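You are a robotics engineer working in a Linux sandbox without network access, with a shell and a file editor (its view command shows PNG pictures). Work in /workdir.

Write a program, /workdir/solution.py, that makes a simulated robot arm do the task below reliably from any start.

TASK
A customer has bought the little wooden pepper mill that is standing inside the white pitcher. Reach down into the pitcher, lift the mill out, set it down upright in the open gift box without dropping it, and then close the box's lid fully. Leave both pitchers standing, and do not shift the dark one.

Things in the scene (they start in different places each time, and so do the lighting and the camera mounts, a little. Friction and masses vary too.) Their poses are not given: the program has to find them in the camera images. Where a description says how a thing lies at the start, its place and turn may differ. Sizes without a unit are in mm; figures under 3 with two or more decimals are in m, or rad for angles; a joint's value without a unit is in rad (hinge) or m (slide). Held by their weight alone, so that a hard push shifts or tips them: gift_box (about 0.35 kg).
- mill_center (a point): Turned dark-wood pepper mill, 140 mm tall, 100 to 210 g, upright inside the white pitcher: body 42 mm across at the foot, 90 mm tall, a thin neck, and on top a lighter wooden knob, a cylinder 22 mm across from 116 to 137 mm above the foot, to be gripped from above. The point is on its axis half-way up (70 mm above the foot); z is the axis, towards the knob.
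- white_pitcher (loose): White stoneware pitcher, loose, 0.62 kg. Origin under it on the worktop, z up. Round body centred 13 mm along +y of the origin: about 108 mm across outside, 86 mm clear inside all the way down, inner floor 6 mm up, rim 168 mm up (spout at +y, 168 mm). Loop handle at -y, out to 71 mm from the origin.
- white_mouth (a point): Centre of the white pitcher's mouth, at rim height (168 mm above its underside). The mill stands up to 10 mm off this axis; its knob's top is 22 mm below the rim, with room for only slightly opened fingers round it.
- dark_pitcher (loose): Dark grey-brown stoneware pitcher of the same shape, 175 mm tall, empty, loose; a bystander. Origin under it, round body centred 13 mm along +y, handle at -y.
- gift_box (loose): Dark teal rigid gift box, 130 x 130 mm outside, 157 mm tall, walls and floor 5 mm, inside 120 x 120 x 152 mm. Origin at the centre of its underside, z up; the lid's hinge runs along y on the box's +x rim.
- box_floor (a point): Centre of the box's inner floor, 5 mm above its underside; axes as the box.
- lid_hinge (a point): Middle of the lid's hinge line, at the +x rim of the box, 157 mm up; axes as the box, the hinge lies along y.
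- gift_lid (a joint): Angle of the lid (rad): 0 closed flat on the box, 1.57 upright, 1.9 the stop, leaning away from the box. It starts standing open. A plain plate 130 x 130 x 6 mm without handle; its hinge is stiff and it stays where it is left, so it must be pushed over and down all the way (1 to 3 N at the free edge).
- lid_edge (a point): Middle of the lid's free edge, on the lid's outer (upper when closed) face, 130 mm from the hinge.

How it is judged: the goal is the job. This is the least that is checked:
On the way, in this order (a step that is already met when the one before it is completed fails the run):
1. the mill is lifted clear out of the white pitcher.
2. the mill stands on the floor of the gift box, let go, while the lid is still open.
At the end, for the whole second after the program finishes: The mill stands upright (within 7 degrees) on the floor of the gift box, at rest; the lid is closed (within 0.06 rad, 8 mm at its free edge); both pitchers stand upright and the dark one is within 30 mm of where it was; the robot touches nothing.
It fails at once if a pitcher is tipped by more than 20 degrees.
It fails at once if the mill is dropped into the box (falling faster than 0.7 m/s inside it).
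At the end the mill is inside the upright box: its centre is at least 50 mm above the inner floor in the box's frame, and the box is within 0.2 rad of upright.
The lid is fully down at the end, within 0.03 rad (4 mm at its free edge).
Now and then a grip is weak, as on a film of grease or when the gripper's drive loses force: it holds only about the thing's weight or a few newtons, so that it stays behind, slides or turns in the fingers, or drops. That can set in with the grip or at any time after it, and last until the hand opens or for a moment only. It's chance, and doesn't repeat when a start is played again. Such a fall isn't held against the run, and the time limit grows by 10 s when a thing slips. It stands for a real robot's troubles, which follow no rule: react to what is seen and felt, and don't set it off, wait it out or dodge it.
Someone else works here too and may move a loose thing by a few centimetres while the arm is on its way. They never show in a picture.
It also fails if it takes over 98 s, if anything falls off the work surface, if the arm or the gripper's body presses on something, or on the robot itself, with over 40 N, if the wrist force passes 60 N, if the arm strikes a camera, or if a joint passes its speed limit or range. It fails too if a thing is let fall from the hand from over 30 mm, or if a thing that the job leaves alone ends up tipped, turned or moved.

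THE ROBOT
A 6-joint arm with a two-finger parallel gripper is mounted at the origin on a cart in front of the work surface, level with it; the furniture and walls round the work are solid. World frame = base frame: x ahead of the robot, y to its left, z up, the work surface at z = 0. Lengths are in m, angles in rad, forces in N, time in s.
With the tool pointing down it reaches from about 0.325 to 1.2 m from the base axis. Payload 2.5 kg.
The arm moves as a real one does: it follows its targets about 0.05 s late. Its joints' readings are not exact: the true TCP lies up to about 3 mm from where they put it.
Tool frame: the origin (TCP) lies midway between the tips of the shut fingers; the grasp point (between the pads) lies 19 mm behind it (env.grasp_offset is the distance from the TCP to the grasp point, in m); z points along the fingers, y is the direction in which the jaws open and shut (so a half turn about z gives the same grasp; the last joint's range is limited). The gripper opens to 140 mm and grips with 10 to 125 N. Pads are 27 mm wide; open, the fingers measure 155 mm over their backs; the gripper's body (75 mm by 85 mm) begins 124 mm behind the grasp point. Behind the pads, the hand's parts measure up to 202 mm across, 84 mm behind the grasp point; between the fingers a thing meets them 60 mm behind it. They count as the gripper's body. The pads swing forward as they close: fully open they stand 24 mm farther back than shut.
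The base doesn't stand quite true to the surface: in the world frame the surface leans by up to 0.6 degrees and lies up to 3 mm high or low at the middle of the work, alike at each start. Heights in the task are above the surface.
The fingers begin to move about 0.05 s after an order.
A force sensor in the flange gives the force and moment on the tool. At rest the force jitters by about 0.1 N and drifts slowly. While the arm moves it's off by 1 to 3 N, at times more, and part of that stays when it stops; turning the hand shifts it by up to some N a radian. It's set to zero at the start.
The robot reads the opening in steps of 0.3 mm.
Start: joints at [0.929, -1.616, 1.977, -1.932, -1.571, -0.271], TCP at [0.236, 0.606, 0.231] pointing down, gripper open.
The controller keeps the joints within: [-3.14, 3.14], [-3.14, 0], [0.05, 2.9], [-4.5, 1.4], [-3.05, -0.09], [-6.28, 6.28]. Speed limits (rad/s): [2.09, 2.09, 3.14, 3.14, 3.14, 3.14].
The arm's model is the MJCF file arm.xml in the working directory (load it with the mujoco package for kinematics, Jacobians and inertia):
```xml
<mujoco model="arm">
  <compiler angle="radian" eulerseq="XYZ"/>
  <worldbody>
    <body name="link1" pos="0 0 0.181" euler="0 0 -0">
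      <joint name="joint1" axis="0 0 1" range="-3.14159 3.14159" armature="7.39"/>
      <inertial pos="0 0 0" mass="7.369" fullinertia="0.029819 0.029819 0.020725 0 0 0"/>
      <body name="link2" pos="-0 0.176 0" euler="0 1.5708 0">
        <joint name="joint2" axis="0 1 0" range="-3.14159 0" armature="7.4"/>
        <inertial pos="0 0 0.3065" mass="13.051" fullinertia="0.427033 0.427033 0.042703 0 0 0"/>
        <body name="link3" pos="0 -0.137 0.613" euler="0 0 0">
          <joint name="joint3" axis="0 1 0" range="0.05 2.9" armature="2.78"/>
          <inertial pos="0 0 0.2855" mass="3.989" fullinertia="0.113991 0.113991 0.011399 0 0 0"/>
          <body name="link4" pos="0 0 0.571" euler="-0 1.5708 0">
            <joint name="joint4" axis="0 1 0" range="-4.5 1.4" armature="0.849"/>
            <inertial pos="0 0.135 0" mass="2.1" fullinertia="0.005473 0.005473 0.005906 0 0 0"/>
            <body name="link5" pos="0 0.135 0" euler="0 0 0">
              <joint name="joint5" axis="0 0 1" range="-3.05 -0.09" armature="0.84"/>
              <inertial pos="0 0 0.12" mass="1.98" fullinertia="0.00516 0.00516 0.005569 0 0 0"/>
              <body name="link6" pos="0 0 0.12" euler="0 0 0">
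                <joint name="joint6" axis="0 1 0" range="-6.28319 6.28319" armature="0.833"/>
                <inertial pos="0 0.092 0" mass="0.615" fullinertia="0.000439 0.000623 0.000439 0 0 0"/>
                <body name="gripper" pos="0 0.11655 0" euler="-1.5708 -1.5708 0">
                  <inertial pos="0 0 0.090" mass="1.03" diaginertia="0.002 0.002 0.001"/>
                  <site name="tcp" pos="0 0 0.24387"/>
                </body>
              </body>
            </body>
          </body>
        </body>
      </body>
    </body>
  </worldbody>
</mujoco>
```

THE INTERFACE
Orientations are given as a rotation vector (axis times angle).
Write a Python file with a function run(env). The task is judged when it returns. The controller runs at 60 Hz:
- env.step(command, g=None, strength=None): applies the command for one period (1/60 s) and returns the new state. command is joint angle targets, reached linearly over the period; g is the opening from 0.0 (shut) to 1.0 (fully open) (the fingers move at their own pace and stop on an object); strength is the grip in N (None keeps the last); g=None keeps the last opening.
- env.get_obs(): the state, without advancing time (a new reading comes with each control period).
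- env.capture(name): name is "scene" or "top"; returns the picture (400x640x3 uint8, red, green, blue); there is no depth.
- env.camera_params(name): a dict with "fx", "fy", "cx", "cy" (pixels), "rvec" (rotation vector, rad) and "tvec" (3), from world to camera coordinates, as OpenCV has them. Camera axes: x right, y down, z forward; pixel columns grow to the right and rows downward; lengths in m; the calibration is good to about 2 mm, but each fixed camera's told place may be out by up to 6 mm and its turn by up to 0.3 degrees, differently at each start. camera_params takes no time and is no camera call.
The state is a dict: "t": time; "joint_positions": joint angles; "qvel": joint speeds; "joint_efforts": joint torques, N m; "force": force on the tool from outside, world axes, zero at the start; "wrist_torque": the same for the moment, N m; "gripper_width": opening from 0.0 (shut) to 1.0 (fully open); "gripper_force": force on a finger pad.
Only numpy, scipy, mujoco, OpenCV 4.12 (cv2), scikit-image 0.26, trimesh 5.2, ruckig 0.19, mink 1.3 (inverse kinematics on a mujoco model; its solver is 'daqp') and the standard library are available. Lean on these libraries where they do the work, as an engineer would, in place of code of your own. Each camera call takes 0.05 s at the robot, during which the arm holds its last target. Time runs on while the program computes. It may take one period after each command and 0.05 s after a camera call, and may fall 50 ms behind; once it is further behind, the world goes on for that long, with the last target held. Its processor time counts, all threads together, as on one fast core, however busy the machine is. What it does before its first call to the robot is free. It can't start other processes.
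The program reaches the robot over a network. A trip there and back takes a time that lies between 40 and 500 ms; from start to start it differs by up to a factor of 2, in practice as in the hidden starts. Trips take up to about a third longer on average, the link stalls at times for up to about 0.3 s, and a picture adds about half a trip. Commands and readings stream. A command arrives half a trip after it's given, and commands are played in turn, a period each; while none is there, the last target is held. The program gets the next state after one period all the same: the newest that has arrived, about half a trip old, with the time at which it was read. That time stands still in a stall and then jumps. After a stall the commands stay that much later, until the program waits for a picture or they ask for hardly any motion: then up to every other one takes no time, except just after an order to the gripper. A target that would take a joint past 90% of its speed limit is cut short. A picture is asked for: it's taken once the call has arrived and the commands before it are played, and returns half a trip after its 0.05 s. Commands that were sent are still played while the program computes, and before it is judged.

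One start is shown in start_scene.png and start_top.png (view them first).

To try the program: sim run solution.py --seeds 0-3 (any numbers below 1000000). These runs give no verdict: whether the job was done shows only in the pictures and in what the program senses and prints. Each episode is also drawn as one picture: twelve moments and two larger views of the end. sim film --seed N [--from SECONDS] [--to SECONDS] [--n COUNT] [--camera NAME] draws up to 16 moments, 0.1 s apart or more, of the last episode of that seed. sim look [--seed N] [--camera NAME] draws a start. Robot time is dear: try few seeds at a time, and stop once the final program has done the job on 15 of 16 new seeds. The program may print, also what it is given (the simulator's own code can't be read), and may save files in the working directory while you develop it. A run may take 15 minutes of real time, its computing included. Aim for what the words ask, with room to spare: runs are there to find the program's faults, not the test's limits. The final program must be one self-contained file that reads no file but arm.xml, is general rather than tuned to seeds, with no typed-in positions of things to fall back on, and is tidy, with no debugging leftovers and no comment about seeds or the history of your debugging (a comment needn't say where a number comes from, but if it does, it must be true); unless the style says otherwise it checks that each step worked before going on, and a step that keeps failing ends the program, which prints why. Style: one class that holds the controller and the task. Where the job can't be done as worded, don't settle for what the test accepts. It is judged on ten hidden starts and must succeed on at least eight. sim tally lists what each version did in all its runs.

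View /workdir/start_scene.png

View /workdir/start_top.png

```bash
cd /workdir; ls -la; cat arm.xml | head -5; sim --help; sim run --help; sim look --help; sim film --help; nproc
```

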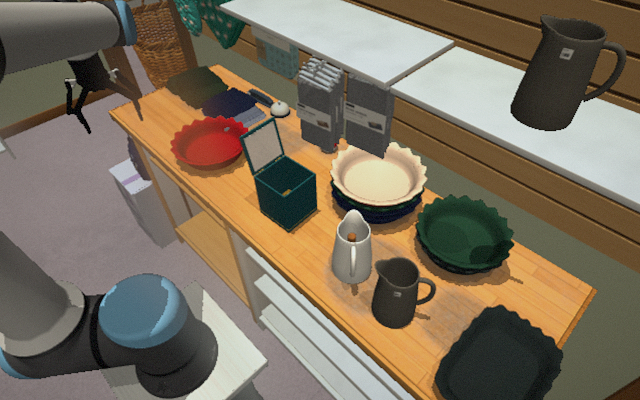

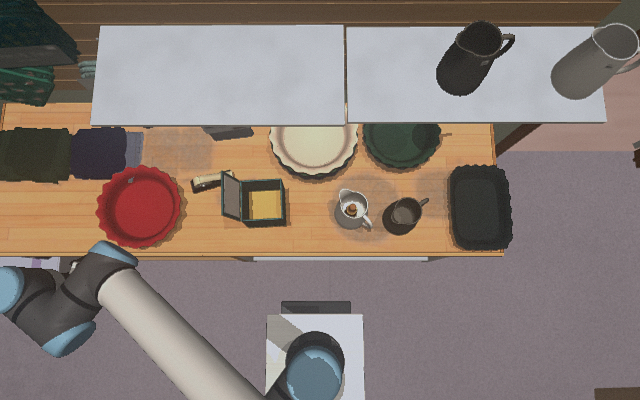

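```text
total 860
drwxr-xr-x  3 agent agent   4096 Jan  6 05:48 .
drwxr-xr-x 23 root  root    4096 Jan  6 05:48 ..
-rw-r--r--  1 agent agent   1916 Jan  1  1970 arm.xml
drwxr-xr-x  2 agent agent   4096 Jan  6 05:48 pics
-rw-r--r--  1 agent agent 460396 Jan  1  1970 start_scene.png
-rw-r--r--  1 agent agent 399326 Jan  1  1970 start_top.png
<mujoco model="arm">
  <compiler angle="radian" eulerseq="XYZ"/>
  <worldbody>
    <body name="link1" pos="0 0 0.181" euler="0 0 -0">
      <joint name="joint1" axis="0 0 1" range="-3.14159 3.14159" armature="7.39"/>
usage: sim [-h] {run,look,film,tally} ...

positional arguments:
  {run,look,film,tally}

options:
  -h, --help            show this help message and exit
usage: sim run [-h] [--seeds SEEDS] [--film] program

positional arguments:
  program

options:
  -h, --help     show this help message and exit
  --seeds SEEDS
  --film
usage: sim look [-h] [--seed SEED] [--camera CAMERA]

options:
  -h, --help       show this help message and exit
  --seed SEED
  --camera CAMERA
usage: sim film [-h] [--seed SEED] [--from START] [--to STOP] [--n N]
                [--camera CAMERA]

options:
  -h, --help       show this help message and exit
  --seed SEED
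  --from START
  --to STOP
  --n N
  --camera CAMERA
4
```

```bash
cd /workdir; sim look --seed 1; sim look --seed 2 --camera top; ls pics; sim tally; python -c "
import cv2,glob
for f in glob.glob('pics/*'): print(f,cv2.imread(f).shape)"
```

```text
picture: /workdir/pics/look_1.png
picture: /workdir/pics/look_2.png
look_1.png
look_2.png
no runs yet
pics/look_1.png (400, 640, 3)
pics/look_2.png (400, 640, 3)
```

```bash
cd /workdir; mkdir -p looks; for s in $(seq 0 23); do for c in scene top; do sim look --seed $s --camera $c >/dev/null; cp pics/look_$s.png looks/${c}_$s.png; done; done
python -c "
import cv2,numpy as np
t=[cv2.resize(cv2.imread(f'looks/top_{s}.png')[130:280,170:470],None,fx=2,fy=2,interpolation=cv2.INTER_CUBIC) for s in range(12)]
cv2.imwrite('m_top.png',np.vstack([np.hstack(t[i:i+3]) for i in range(0,12,3)]))
t=[cv2.resize(cv2.imread(f'looks/scene_{s}.png')[80:380,190:490],None,fx=1.5,fy=1.5,interpolation=cv2.INTER_CUBIC) for s in range(12)]
cv2.imwrite('m_scene.png',np.vstack([np.hstack(t[i:i+4]) for i in range(0,12,4)]))
"; sim tally
```

View /workdir/m_top.png

View /workdir/m_scene.png

```text
no runs yet
cp: cannot stat 'pics/look_0.png': No such file or directory
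cp: cannot stat 'pics/look_0.png': No such file or directory
[ WARN:0@0.011] global loadsave.cpp:275 findDecoder imread_('looks/top_0.png'): can't open/read file: check file path/integrity
Traceback (most recent call last):
  File "<string>", line 3, in <module>
    t=[cv2.resize(cv2.imread(f'looks/top_{s}.png')[130:280,170:470],None,fx=2,fy=2,interpolation=cv2.INTER_CUBIC) for s in range(12)]
                  ~~~~~~~~~~~~~~~~~~~~~~~~~~~~~~~~^^^^^^^^^^^^^^^^^
TypeError: 'NoneType' object is not subscriptable
```

```text
The path /workdir/m_top.png does not exist. Please provide a valid path.
```

```text
The path /workdir/m_scene.png does not exist. Please provide a valid path.
```

```bash
cd /workdir; ls pics looks | head -90; sim look --seed 0
python -c "
import cv2,numpy as np
t=[cv2.resize(cv2.imread(f'looks/top_{s}.png')[130:280,170:470],None,fx=2,fy=2,interpolation=cv2.INTER_CUBIC) for s in range(1,13)]
cv2.imwrite('m_top.png',np.vstack([np.hstack(t[i:i+3]) for i in range(0,12,3)]))
t=[cv2.resize(cv2.imread(f'looks/scene_{s}.png')[80:380,190:490],None,fx=1.5,fy=1.5,interpolation=cv2.INTER_CUBIC) for s in range(1,13)]
cv2.imwrite('m_scene.png',np.vstack([np.hstack(t[i:i+4]) for i in range(0,12,4)]))
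"
```

View /workdir/m_top.png

View /workdir/m_scene.png

```text
looks:
scene_1.png
scene_10.png
scene_11.png
scene_12.png
scene_13.png
scene_14.png
scene_15.png
scene_16.png
scene_17.png
scene_18.png
scene_19.png
scene_2.png
scene_20.png
scene_21.png
scene_22.png
scene_23.png
scene_3.png
scene_4.png
scene_5.png
scene_6.png
scene_7.png
scene_8.png
scene_9.png
top_1.png
top_10.png
top_11.png
top_12.png
top_13.png
top_14.png
top_15.png
top_16.png
top_17.png
top_18.png
top_19.png
top_2.png
top_20.png
top_21.png
top_22.png
top_23.png
top_3.png
top_4.png
top_5.png
top_6.png
top_7.png
top_8.png
top_9.png

pics:
look_1.png
look_10.png
look_11.png
look_12.png
look_13.png
look_14.png
look_15.png
look_16.png
look_17.png
look_18.png
look_19.png
look_2.png
look_20.png
look_21.png
look_22.png
look_23.png
look_24.png
look_25.png
look_26.png
look_27.png
look_28.png
look_29.png
look_3.png
look_30.png
look_31.png
look_32.png
look_33.png
look_34.png
look_35.png
look_36.png
look_37.png
look_38.png
look_39.png
look_4.png
look_40.png
look_41.png
look_42.png
look_43.png
look_44.png
look_45.png
look_46.png
picture: /workdir/pics/look_51.png
```

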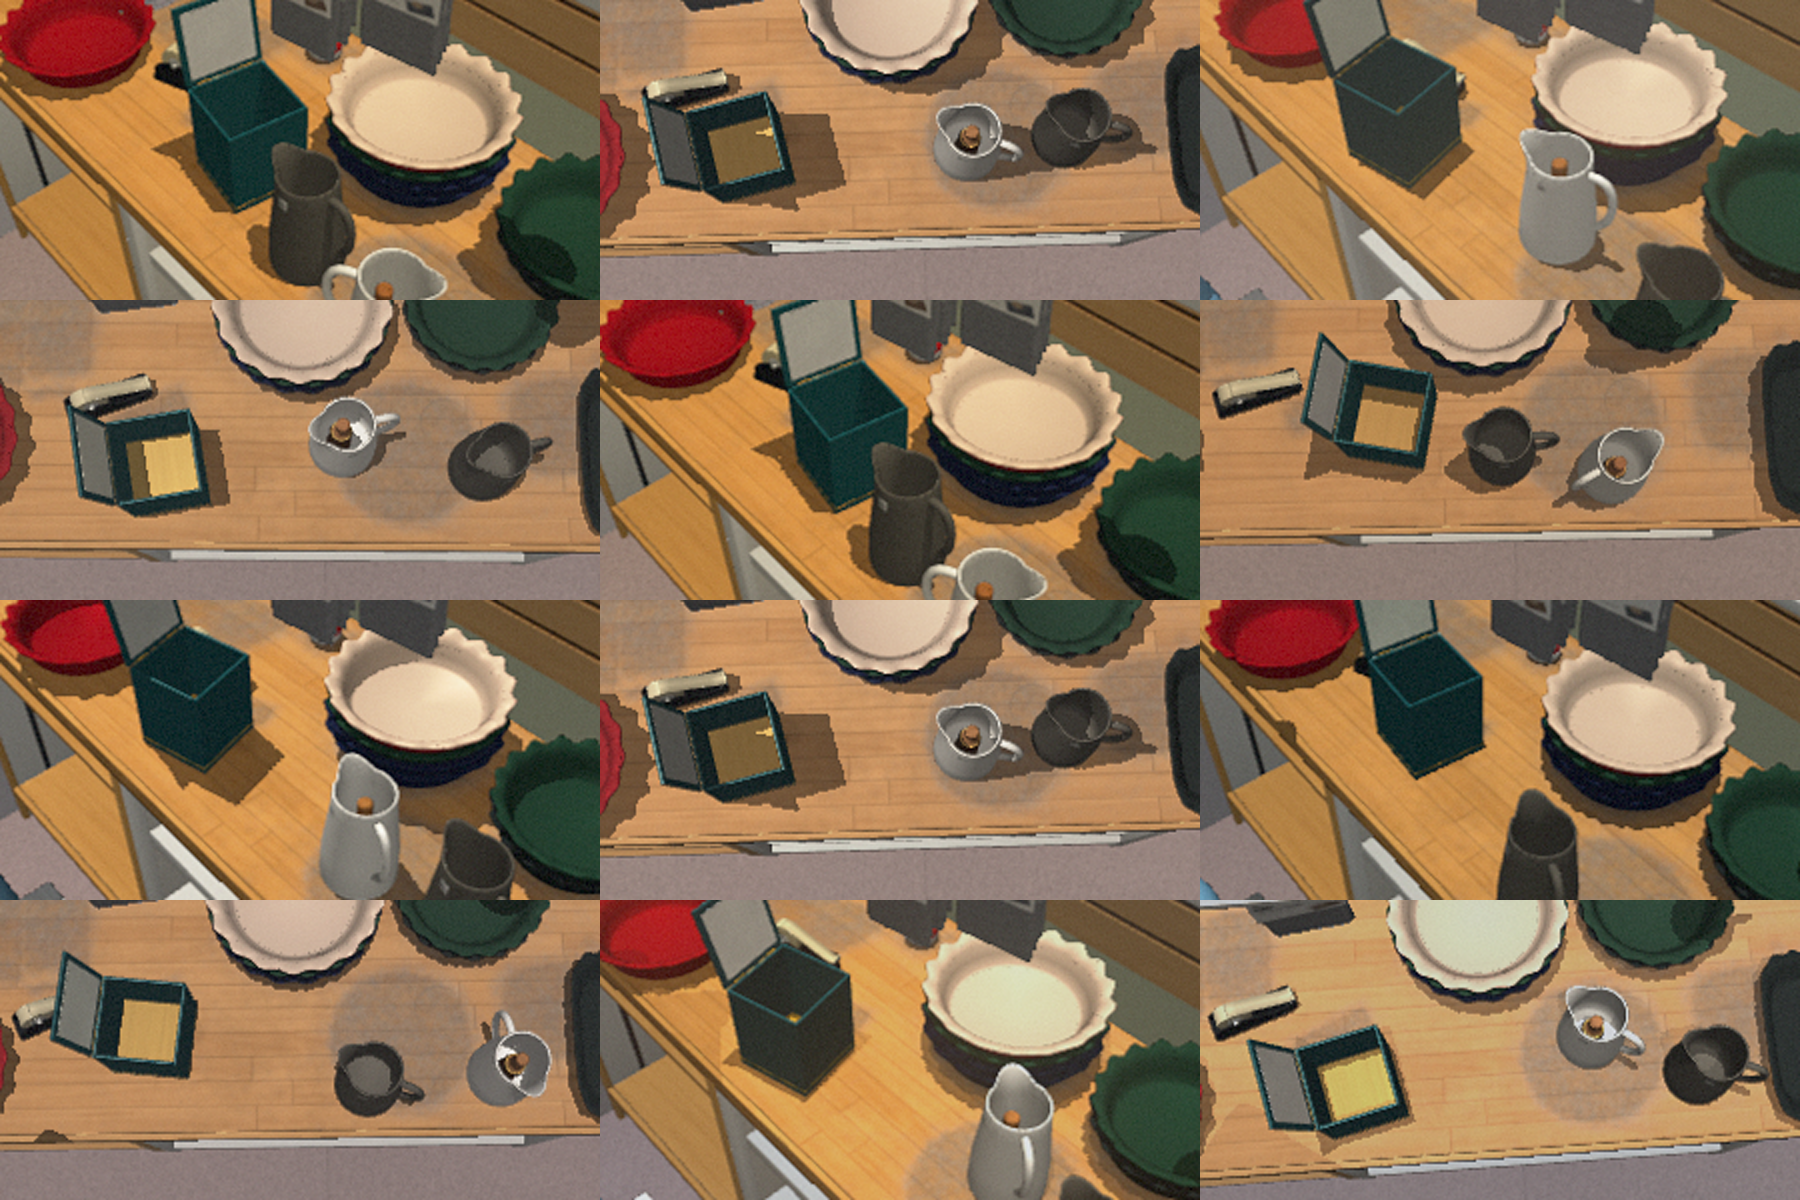

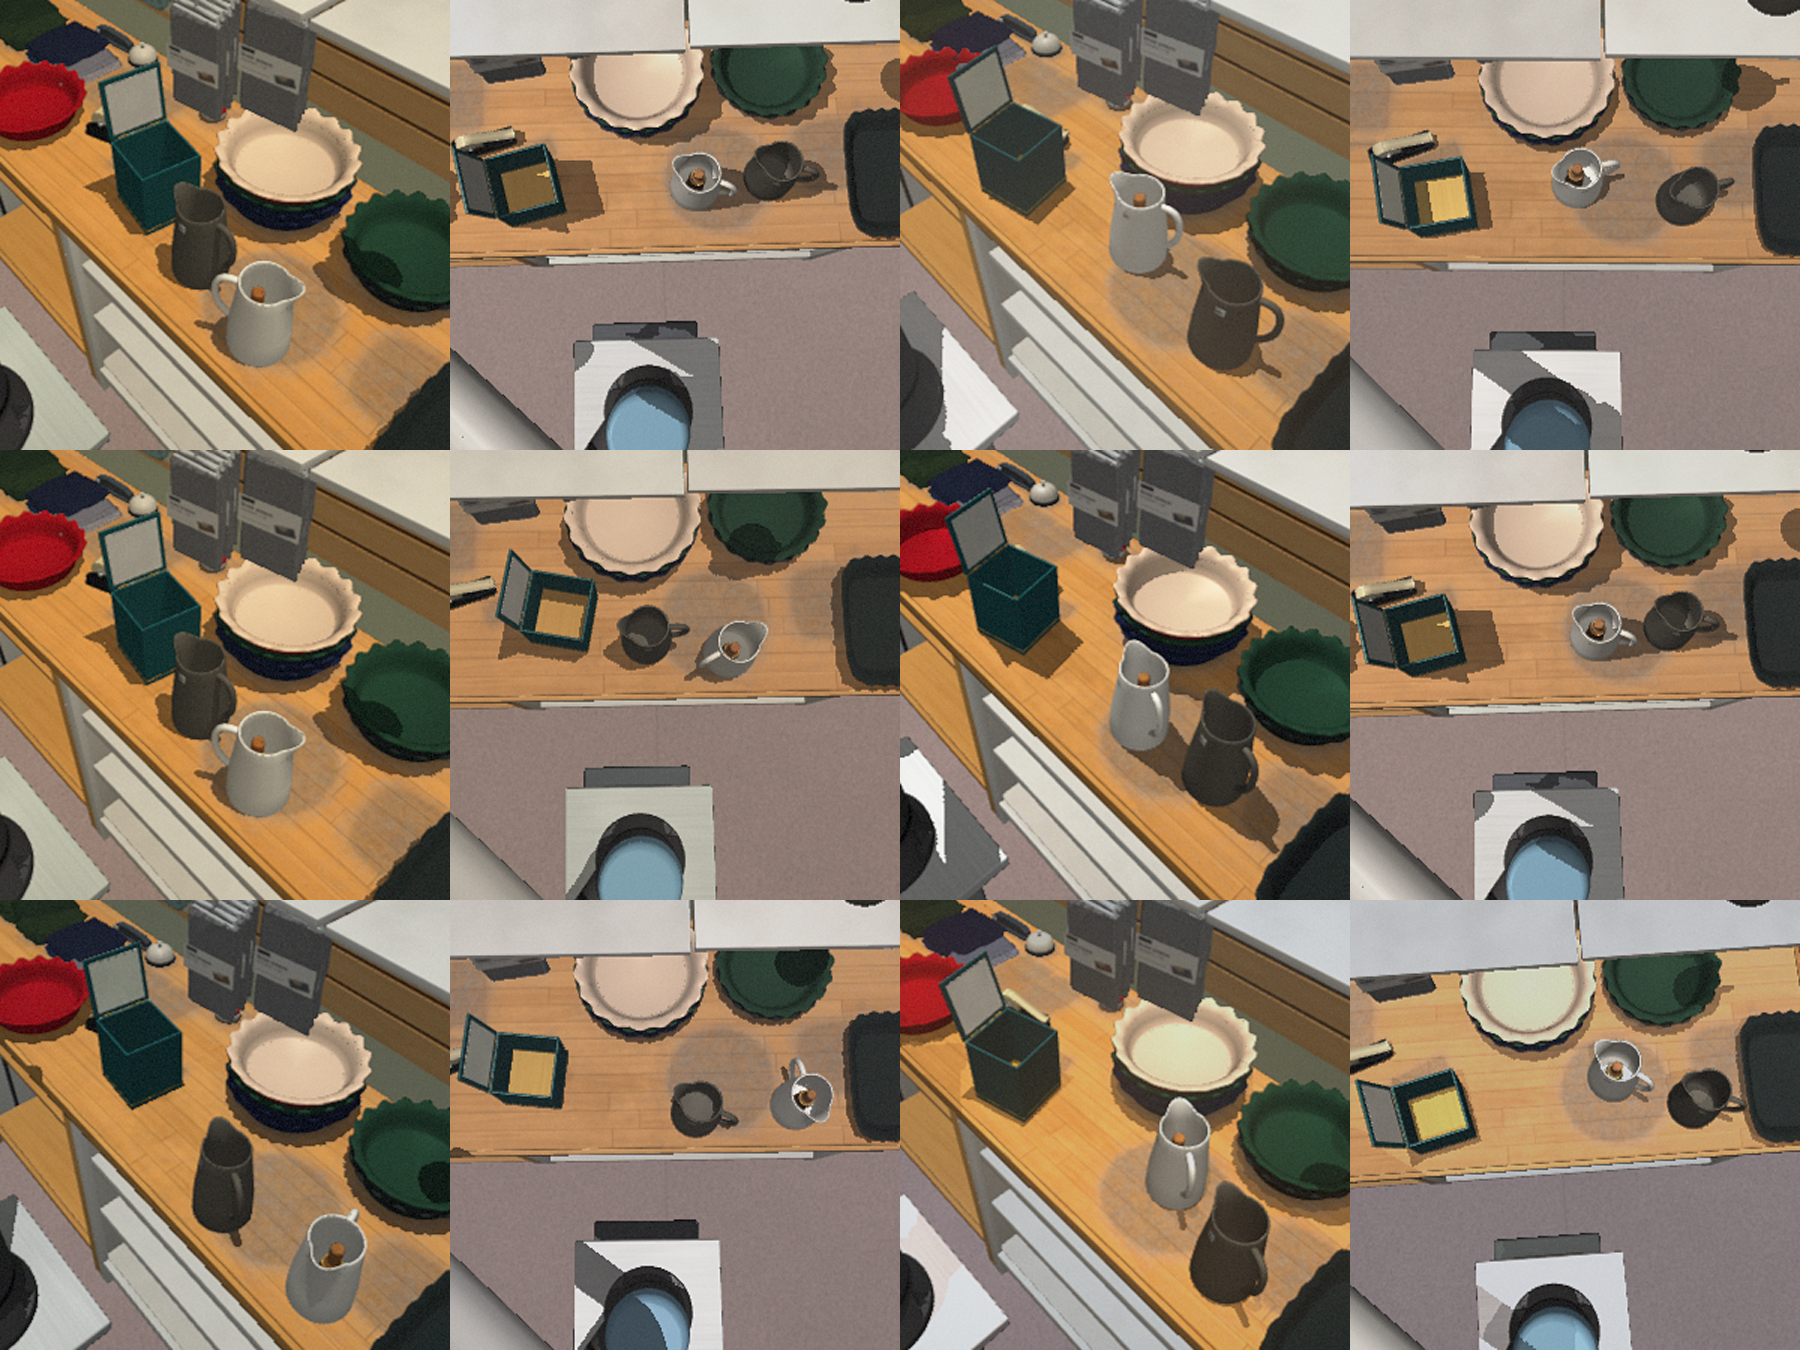

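```bash
cd /workdir; rm -rf looks m_*.png; mkdir -p data dev; cat > dev/cap.py <<'E'
import numpy as np, pickle, os, time
def run(env):
    o=env.get_obs(); d={}
    ts=[o['t']]
    for c in ('scene','top'):
        d[c]=env.capture(c); d[c+'_p']=env.camera_params(c); ts.append(env.get_obs()['t'])
    for i in range(5): ts.append(env.step(o['joint_positions'])['t'])
    n='%08x'%(int(d['top'].astype(np.int64).sum()))
    pickle.dump(d,open(f'data/s_{n}.pkl','wb'))
    print(n,np.round(ts,3),env.grasp_offset,[a for a in dir(env) if a[0]!='_'])
    print(o, d['scene_p'], d['top_p'])
E
time sim run dev/cap.py --seeds 0-11 | cut -c1-900 | head -60; ls data
```

```text
seed 0: ran (1.99 s)
  peaks (forces smoothed over 0.04 s; joint_speed as a share of its limit): {'wrist_N': 0.05, 'joint_speed': 0.0}
  printed:
    05db9b3d [0.    0.192 0.467 0.483 0.5   0.517 0.533 0.55 ] 0.0188 ['IKError', 'camera_params', 'capture', 'get_obs', 'grasp_offset', 'step']
    {'t': 0.0, 'joint_positions': array([ 0.92897914, -1.61631142,  1.97743983, -1.93189188, -1.57080012,
           -0.27105423]), 'qvel': array([ 0.00086335, -0.00067753, -0.00155272, -0.00063608, -0.00206079,
           -0.00011975]), 'joint_efforts': array([-3.97960891e-01, -4.01162883e+01, -4.46895536e+01, -4.29286182e+00,
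           -2.94099787e-02,  1.04960386e-02]), 'force': array([0., 0., 0.]), 'wrist_torque': array([-7.11302558e-05, -1.00082542e-03,  6.05409707e-04]), 'gripper_force': 0.0, 'gripper_width': 0.9989642857142856} {'fx': 400.1776125069338, 'fy': 400.1776125069338, 'cx': 320.88126094939605, 'cy': 203.8067046971475, 'rvec': array([ 2.22209349, -0.89730037,  0.31969233]), 'tvec': array([-0.3393762 ,  0.35564474,  0.97193   ])} {'fx': 440.36905457090535, 'fy': 440.36905457090535, 'cx': 315.61531488655004, 'cy': 200.3143801824517, 'rvec': array([ 2.12376937, -2.11870911,  0.19872522]), 'tvec': array([0.01757185, 0.51686759, 1.39991937])}
seed 1: ran (2.35 s)
  peaks (forces smoothed over 0.04 s; joint_speed as a share of its limit): {'wrist_N': 0.05, 'joint_speed': 0.0}
  printed:
    05c41c0c [0.    0.292 0.717 0.742 0.758 0.767 0.783 0.808] 0.0188 ['IKError', 'camera_params', 'capture', 'get_obs', 'grasp_offset', 'step']
    {'t': 0.0, 'joint_positions': array([ 0.92900444, -1.61628823,  1.97740455, -1.93191707, -1.57079298,
           -0.27098729]), 'qvel': array([-2.19994174e-04,  8.61464735e-05, -1.32166516e-03, -4.92773227e-05,
            9.53810616e-04,  1.24717411e-03]), 'joint_efforts': array([-3.92173870e-01, -4.01512824e+01, -4.46763456e+01, -4.28889870e+00,
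            7.93953537e-05,  2.46726588e-02]), 'force': array([0., 0., 0.]), 'wrist_torque': array([0.01160014, 0.00773298, 0.00437106]), 'gripper_force': 0.0, 'gripper_width': 0.9989642857142856} {'fx': 400.1776125069338, 'fy': 400.1776125069338, 'cx': 320.88126094939605, 'cy': 203.8067046971475, 'rvec': array([ 2.22377723, -0.87793249,  0.34446341]), 'tvec': array([-0.35594648,  0.37717257,  0.94958881])} {'fx': 440.36905457090535, 'fy': 440.36905457090535, 'cx': 315.61531488655004, 'cy': 200.3143801824517, 'rvec': array([ 2.11546167, -2.15624503,  0.17693354]), 'tvec': array([0.01043021, 0.48125045, 1.40778957])}
seed 2: ran (1.98 s)
  peaks (forces smoothed over 0.04 s; joint_speed as a share of its limit): {'wrist_N': 0.05, 'joint_speed': 0.0}
  printed:
    05fc1a09 [0.    0.2   0.458 0.475 0.492 0.508 0.525 0.542] 0.0188 ['IKError', 'camera_params', 'capture', 'get_obs', 'grasp_offset', 'step']
    {'t': 0.0, 'joint_positions': array([ 0.9290385 , -1.61628736,  1.97742082, -1.93189424, -1.57082051,
           -0.27096699]), 'qvel': array([-0.00041535, -0.00089196,  0.00101233,  0.00058116,  0.00019472,
           -0.00127168]), 'joint_efforts': array([-3.97865023e-01, -4.01748058e+01, -4.46905965e+01, -4.29339382e+00,
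           -2.69885055e-02, -1.94015517e-02]), 'force': array([0., 0., 0.]), 'wrist_torque': array([-0.00017808,  0.00168525,  0.00127083]), 'gripper_force': 0.0, 'gripper_width': 0.9989642857142856} {'fx': 400.1776125069338, 'fy': 400.1776125069338, 'cx': 320.88126094939605, 'cy': 203.8067046971475, 'rvec': array([ 2.23863923, -0.87147977,  0.34247603]), 'tvec': array([-0.35480134,  0.34735764,  0.97801873])} {'fx': 440.36905457090535, 'fy': 440.36905457090535, 'cx': 315.61531488655004, 'cy': 200.3143801824517, 'rvec': array([ 2.08829573, -2.15232436,  0.18516393]), 'tvec': array([0.02244437, 0.50044949, 1.42899037])}
seed 3: ran (2.29 s)
  peaks (forces smoothed over 0.04 s; joint_speed as a share of its limit): {'wrist_N': 0.05, 'joint_speed': 0.0}
  printed:
    05c5ec80 [0.    0.283 0.675 0.7   0.717 0.733 0.742 0.758] 0.0188 ['IKError', 'camera_params', 'capture', 'get_obs', 'grasp_offset', 'step']
    {'t': 0.0, 'joint_positions': array([ 0.92901396, -1.61629191,  1.97739555, -1.93189711, -1.57075892,
           -0.27100063]), 'qvel': array([-0.00067335,  0.00059272,  0.00018755,  0.000893  , -0.00106401,
           -0.00090379]), 'joint_efforts': array([-4.20200572e-01, -4.02143275e+01, -4.46966085e+01, -4.26345441e+00,
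           -1.43955245e-02, -4.00547119e-03]), 'force': array([0., 0., 0.]), 'wrist_torque': array([-0.00913214,  0.00143034,  0.00696166]), 'gripper_force': 0.0, 'gripper_width': 0.9989642857142856} {'fx': 400.1776125069338, 'fy': 400.1776125069338, 'cx': 320.88126094939605, 'cy': 203.8067046971475, 'rvec': array([ 2.25018392, -0.81736285,  0.3479265 ]), 'tvec': array([-0.35457374,  0.35556454,  0.97245599])} {'fx': 440.36905457090535, 'fy': 440.36905457090535, 'cx': 315.61531488655004, 'cy': 200.3143801824517, 'rvec': array([ 2.11399144, -2.14201867,  0.17416237]), 'tvec': array([0.01350879, 0.49689847, 1.42743217])}
seed 4: ran (2.34 s)
  peaks (forces smoothed over 0.04 s; joint_speed as a share of its limit): {'wrist_N': 0.05, 'joint_speed': 0.0}
  printed:
    05d38244 [0.    0.3   0.717 0.725 0.75  0.767 0.775 0.8  ] 0.0188 ['IKError', 'camera_params', 'capture', 'get_obs', 'grasp_offset', 'step']
    {'t': 0.0, 'joint_positions': array([ 0.9290104 , -1.61628716,  1.97741367, -1.93187682, -1.5707877 ,
           -0.27100235]), 'qvel': array([-9.12630837e-05,  1.80955942e-04, -4.29488009e-04, -6.83356802e-04,
           -1.47759098e-03,  2.52898733e-04]), 'joint_efforts': array([-4.02519017e-01, -4.01955115e+01, -4.46967281e+01, -4.28281104e+00,
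           -5.08544023e-02, -1.47818477e-02]), 'force': array([0., 0., 0.]), 'wrist_torque': array([ 0.00161997, -0.00302988,  0.01417837]), 'gripper_force': 0.0, 'gripper_width': 0.9989642857142856} {'fx': 400.1776125069338, 'fy': 400.1776125069338, 'cx': 320.88126094939605, 'cy': 203.8067046971475, 'rvec': array([ 2.25476634, -0.88881019,  0.33943624]), 'tvec': array([-0.35557051,  0.35985321,  0.97567013])} {'fx': 440.36905457090535, 'fy': 440.36905457090535, 'cx': 315.61531488655004, 'cy': 200.3143801824517, 'rvec': array([ 2.03821625, -2.19921427,  0.20037813]), 'tvec': array([0.03522167, 0.51837105, 1.39091002])}
seed 5: ran (1.97 s)
  peaks (forces smoothed over 0.04 s; joint_speed as a share of its limit): {'wrist_N': 0.05, 'joint_speed': 0.0}
  printed:
    059fd182 [0.    0.192 0.45  0.467 0.483 0.5   0.517 0.533] 0.0188 ['IKError', 'camera_params', 'capture', 'get_obs', 'grasp_offset', 'step']
    {'t': 0.0, 'joint_positions': array([ 0.92901586, -1.61631399,  1.97740709, -1.9319357 , -1.57078289,
           -0.27103415]), 'qvel': array([ 0.00050565,  0.00146334, -0.00074765, -0.00138232, -0.0002717 ,
           -0.00014438]), 'joint_efforts': array([-3.99879357e-01, -4.02444219e+01, -4.47234574e+01, -4.27051109e+00,
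           -5.80168694e-02,  1.22456363e-02]), 'force': array([0., 0., 0.]), 'wrist_torque': array([-0.01364514, -0.00479915, -0.00116412]), 'gripper_force': 0.0, 'gripper_width': 0.9989642857142856} {'fx': 400.1776125069338, 'fy': 400.1776125069338, 'cx': 320.88126094939605, 'cy': 203.8067046971475, 'rvec': array([ 2.1992575 , -0.90122944,  0.35292959]), 'tvec': array([-0.34535216,  0.39793505,  0.93850596])} {'fx': 440.36905457090535, 'fy': 440.36905457090535, 'cx': 315.61531488655004, 'cy': 200.3143801824517, 'rvec': array([ 2.07561073, -2.15695446,  0.20423229]), 'tvec': array([0.02237987, 0.50764724, 1.42264948])}
seed 6: ran (2.28 s)
  peaks (forces smoothed over 0.04 s; joint_speed as a share of its limit): {'wrist_N': 0.05, 'joint_speed': 0.0}
  printed:
    0542dd23 [0.    0.283 0.667 0.683 0.7   0.717 0.725 0.75 ] 0.0188 ['IKError', 'camera_params', 'capture', 'get_obs', 'grasp_offset', 'step']
    {'t': 0.0, 'joint_positions': array([ 0.92897686, -1.61631815,  1.97740618, -1.93190797, -1.57082892,
           -0.27097136]), 'qvel': array([-0.00076694,  0.00116066,  0.00013152, -0.00080705, -0.00125641,
            0.00036977]), 'joint_efforts': array([-4.10817298e-01, -4.01983281e+01, -4.46923621e+01, -4.25780261e+00,
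           -1.44872800e-03,  1.17545465e-02]), 'force': array([0., 0., 0.]), 'wrist_torque': array([ 0.00168772, -0.00913154,  0.00629653]), 'gripper_force': 0.0, 'gripper_width': 0.9989642857142856} {'fx': 400.1776125069338, 'fy': 400.1776125069338, 'cx': 320.88126094939605, 'cy': 203.8067046971475, 'rvec': array([ 2.22879071, -0.89980636,  0.33215479]), 'tvec': array([-0.34464849,  0.39056538,  0.96557604])} {'fx': 440.36905457090535, 'fy': 440.36905457090535, 'cx': 315.61531488655004, 'cy': 200.3143801824517, 'rvec': array([ 2.14808232, -2.09910517,  0.18427255]), 'tvec': array([-0.01354496,  0.49303049,  1.42998965])}
seed 7: ran (2.22 s)
  peaks (forces smoothed over 0.04 s; joint_speed as a share of its limit): {'wrist_N': 0.05, 'joint_speed': 0.0}
  printed:
    053e60c9 [0.    0.267 0.625 0.642 0.658 0.675 0.692 0.708] 0.0188 ['IKError', 'camera_params', 'capture', 'get_obs', 'grasp_offset', 'step']
s_053e60c9.pkl
s_0542dd23.pkl
s_059fd182.pkl
s_05b96286.pkl
s_05c41c0c.pkl
s_05c5ec80.pkl
s_05d38244.pkl
s_05db9b3d.pkl
s_05e0a111.pkl
s_05e14244.pkl
s_05fc1a09.pkl
s_060dca81.pkl

real	0m47.781s
user	0m0.030s
sys	0m0.011s
```

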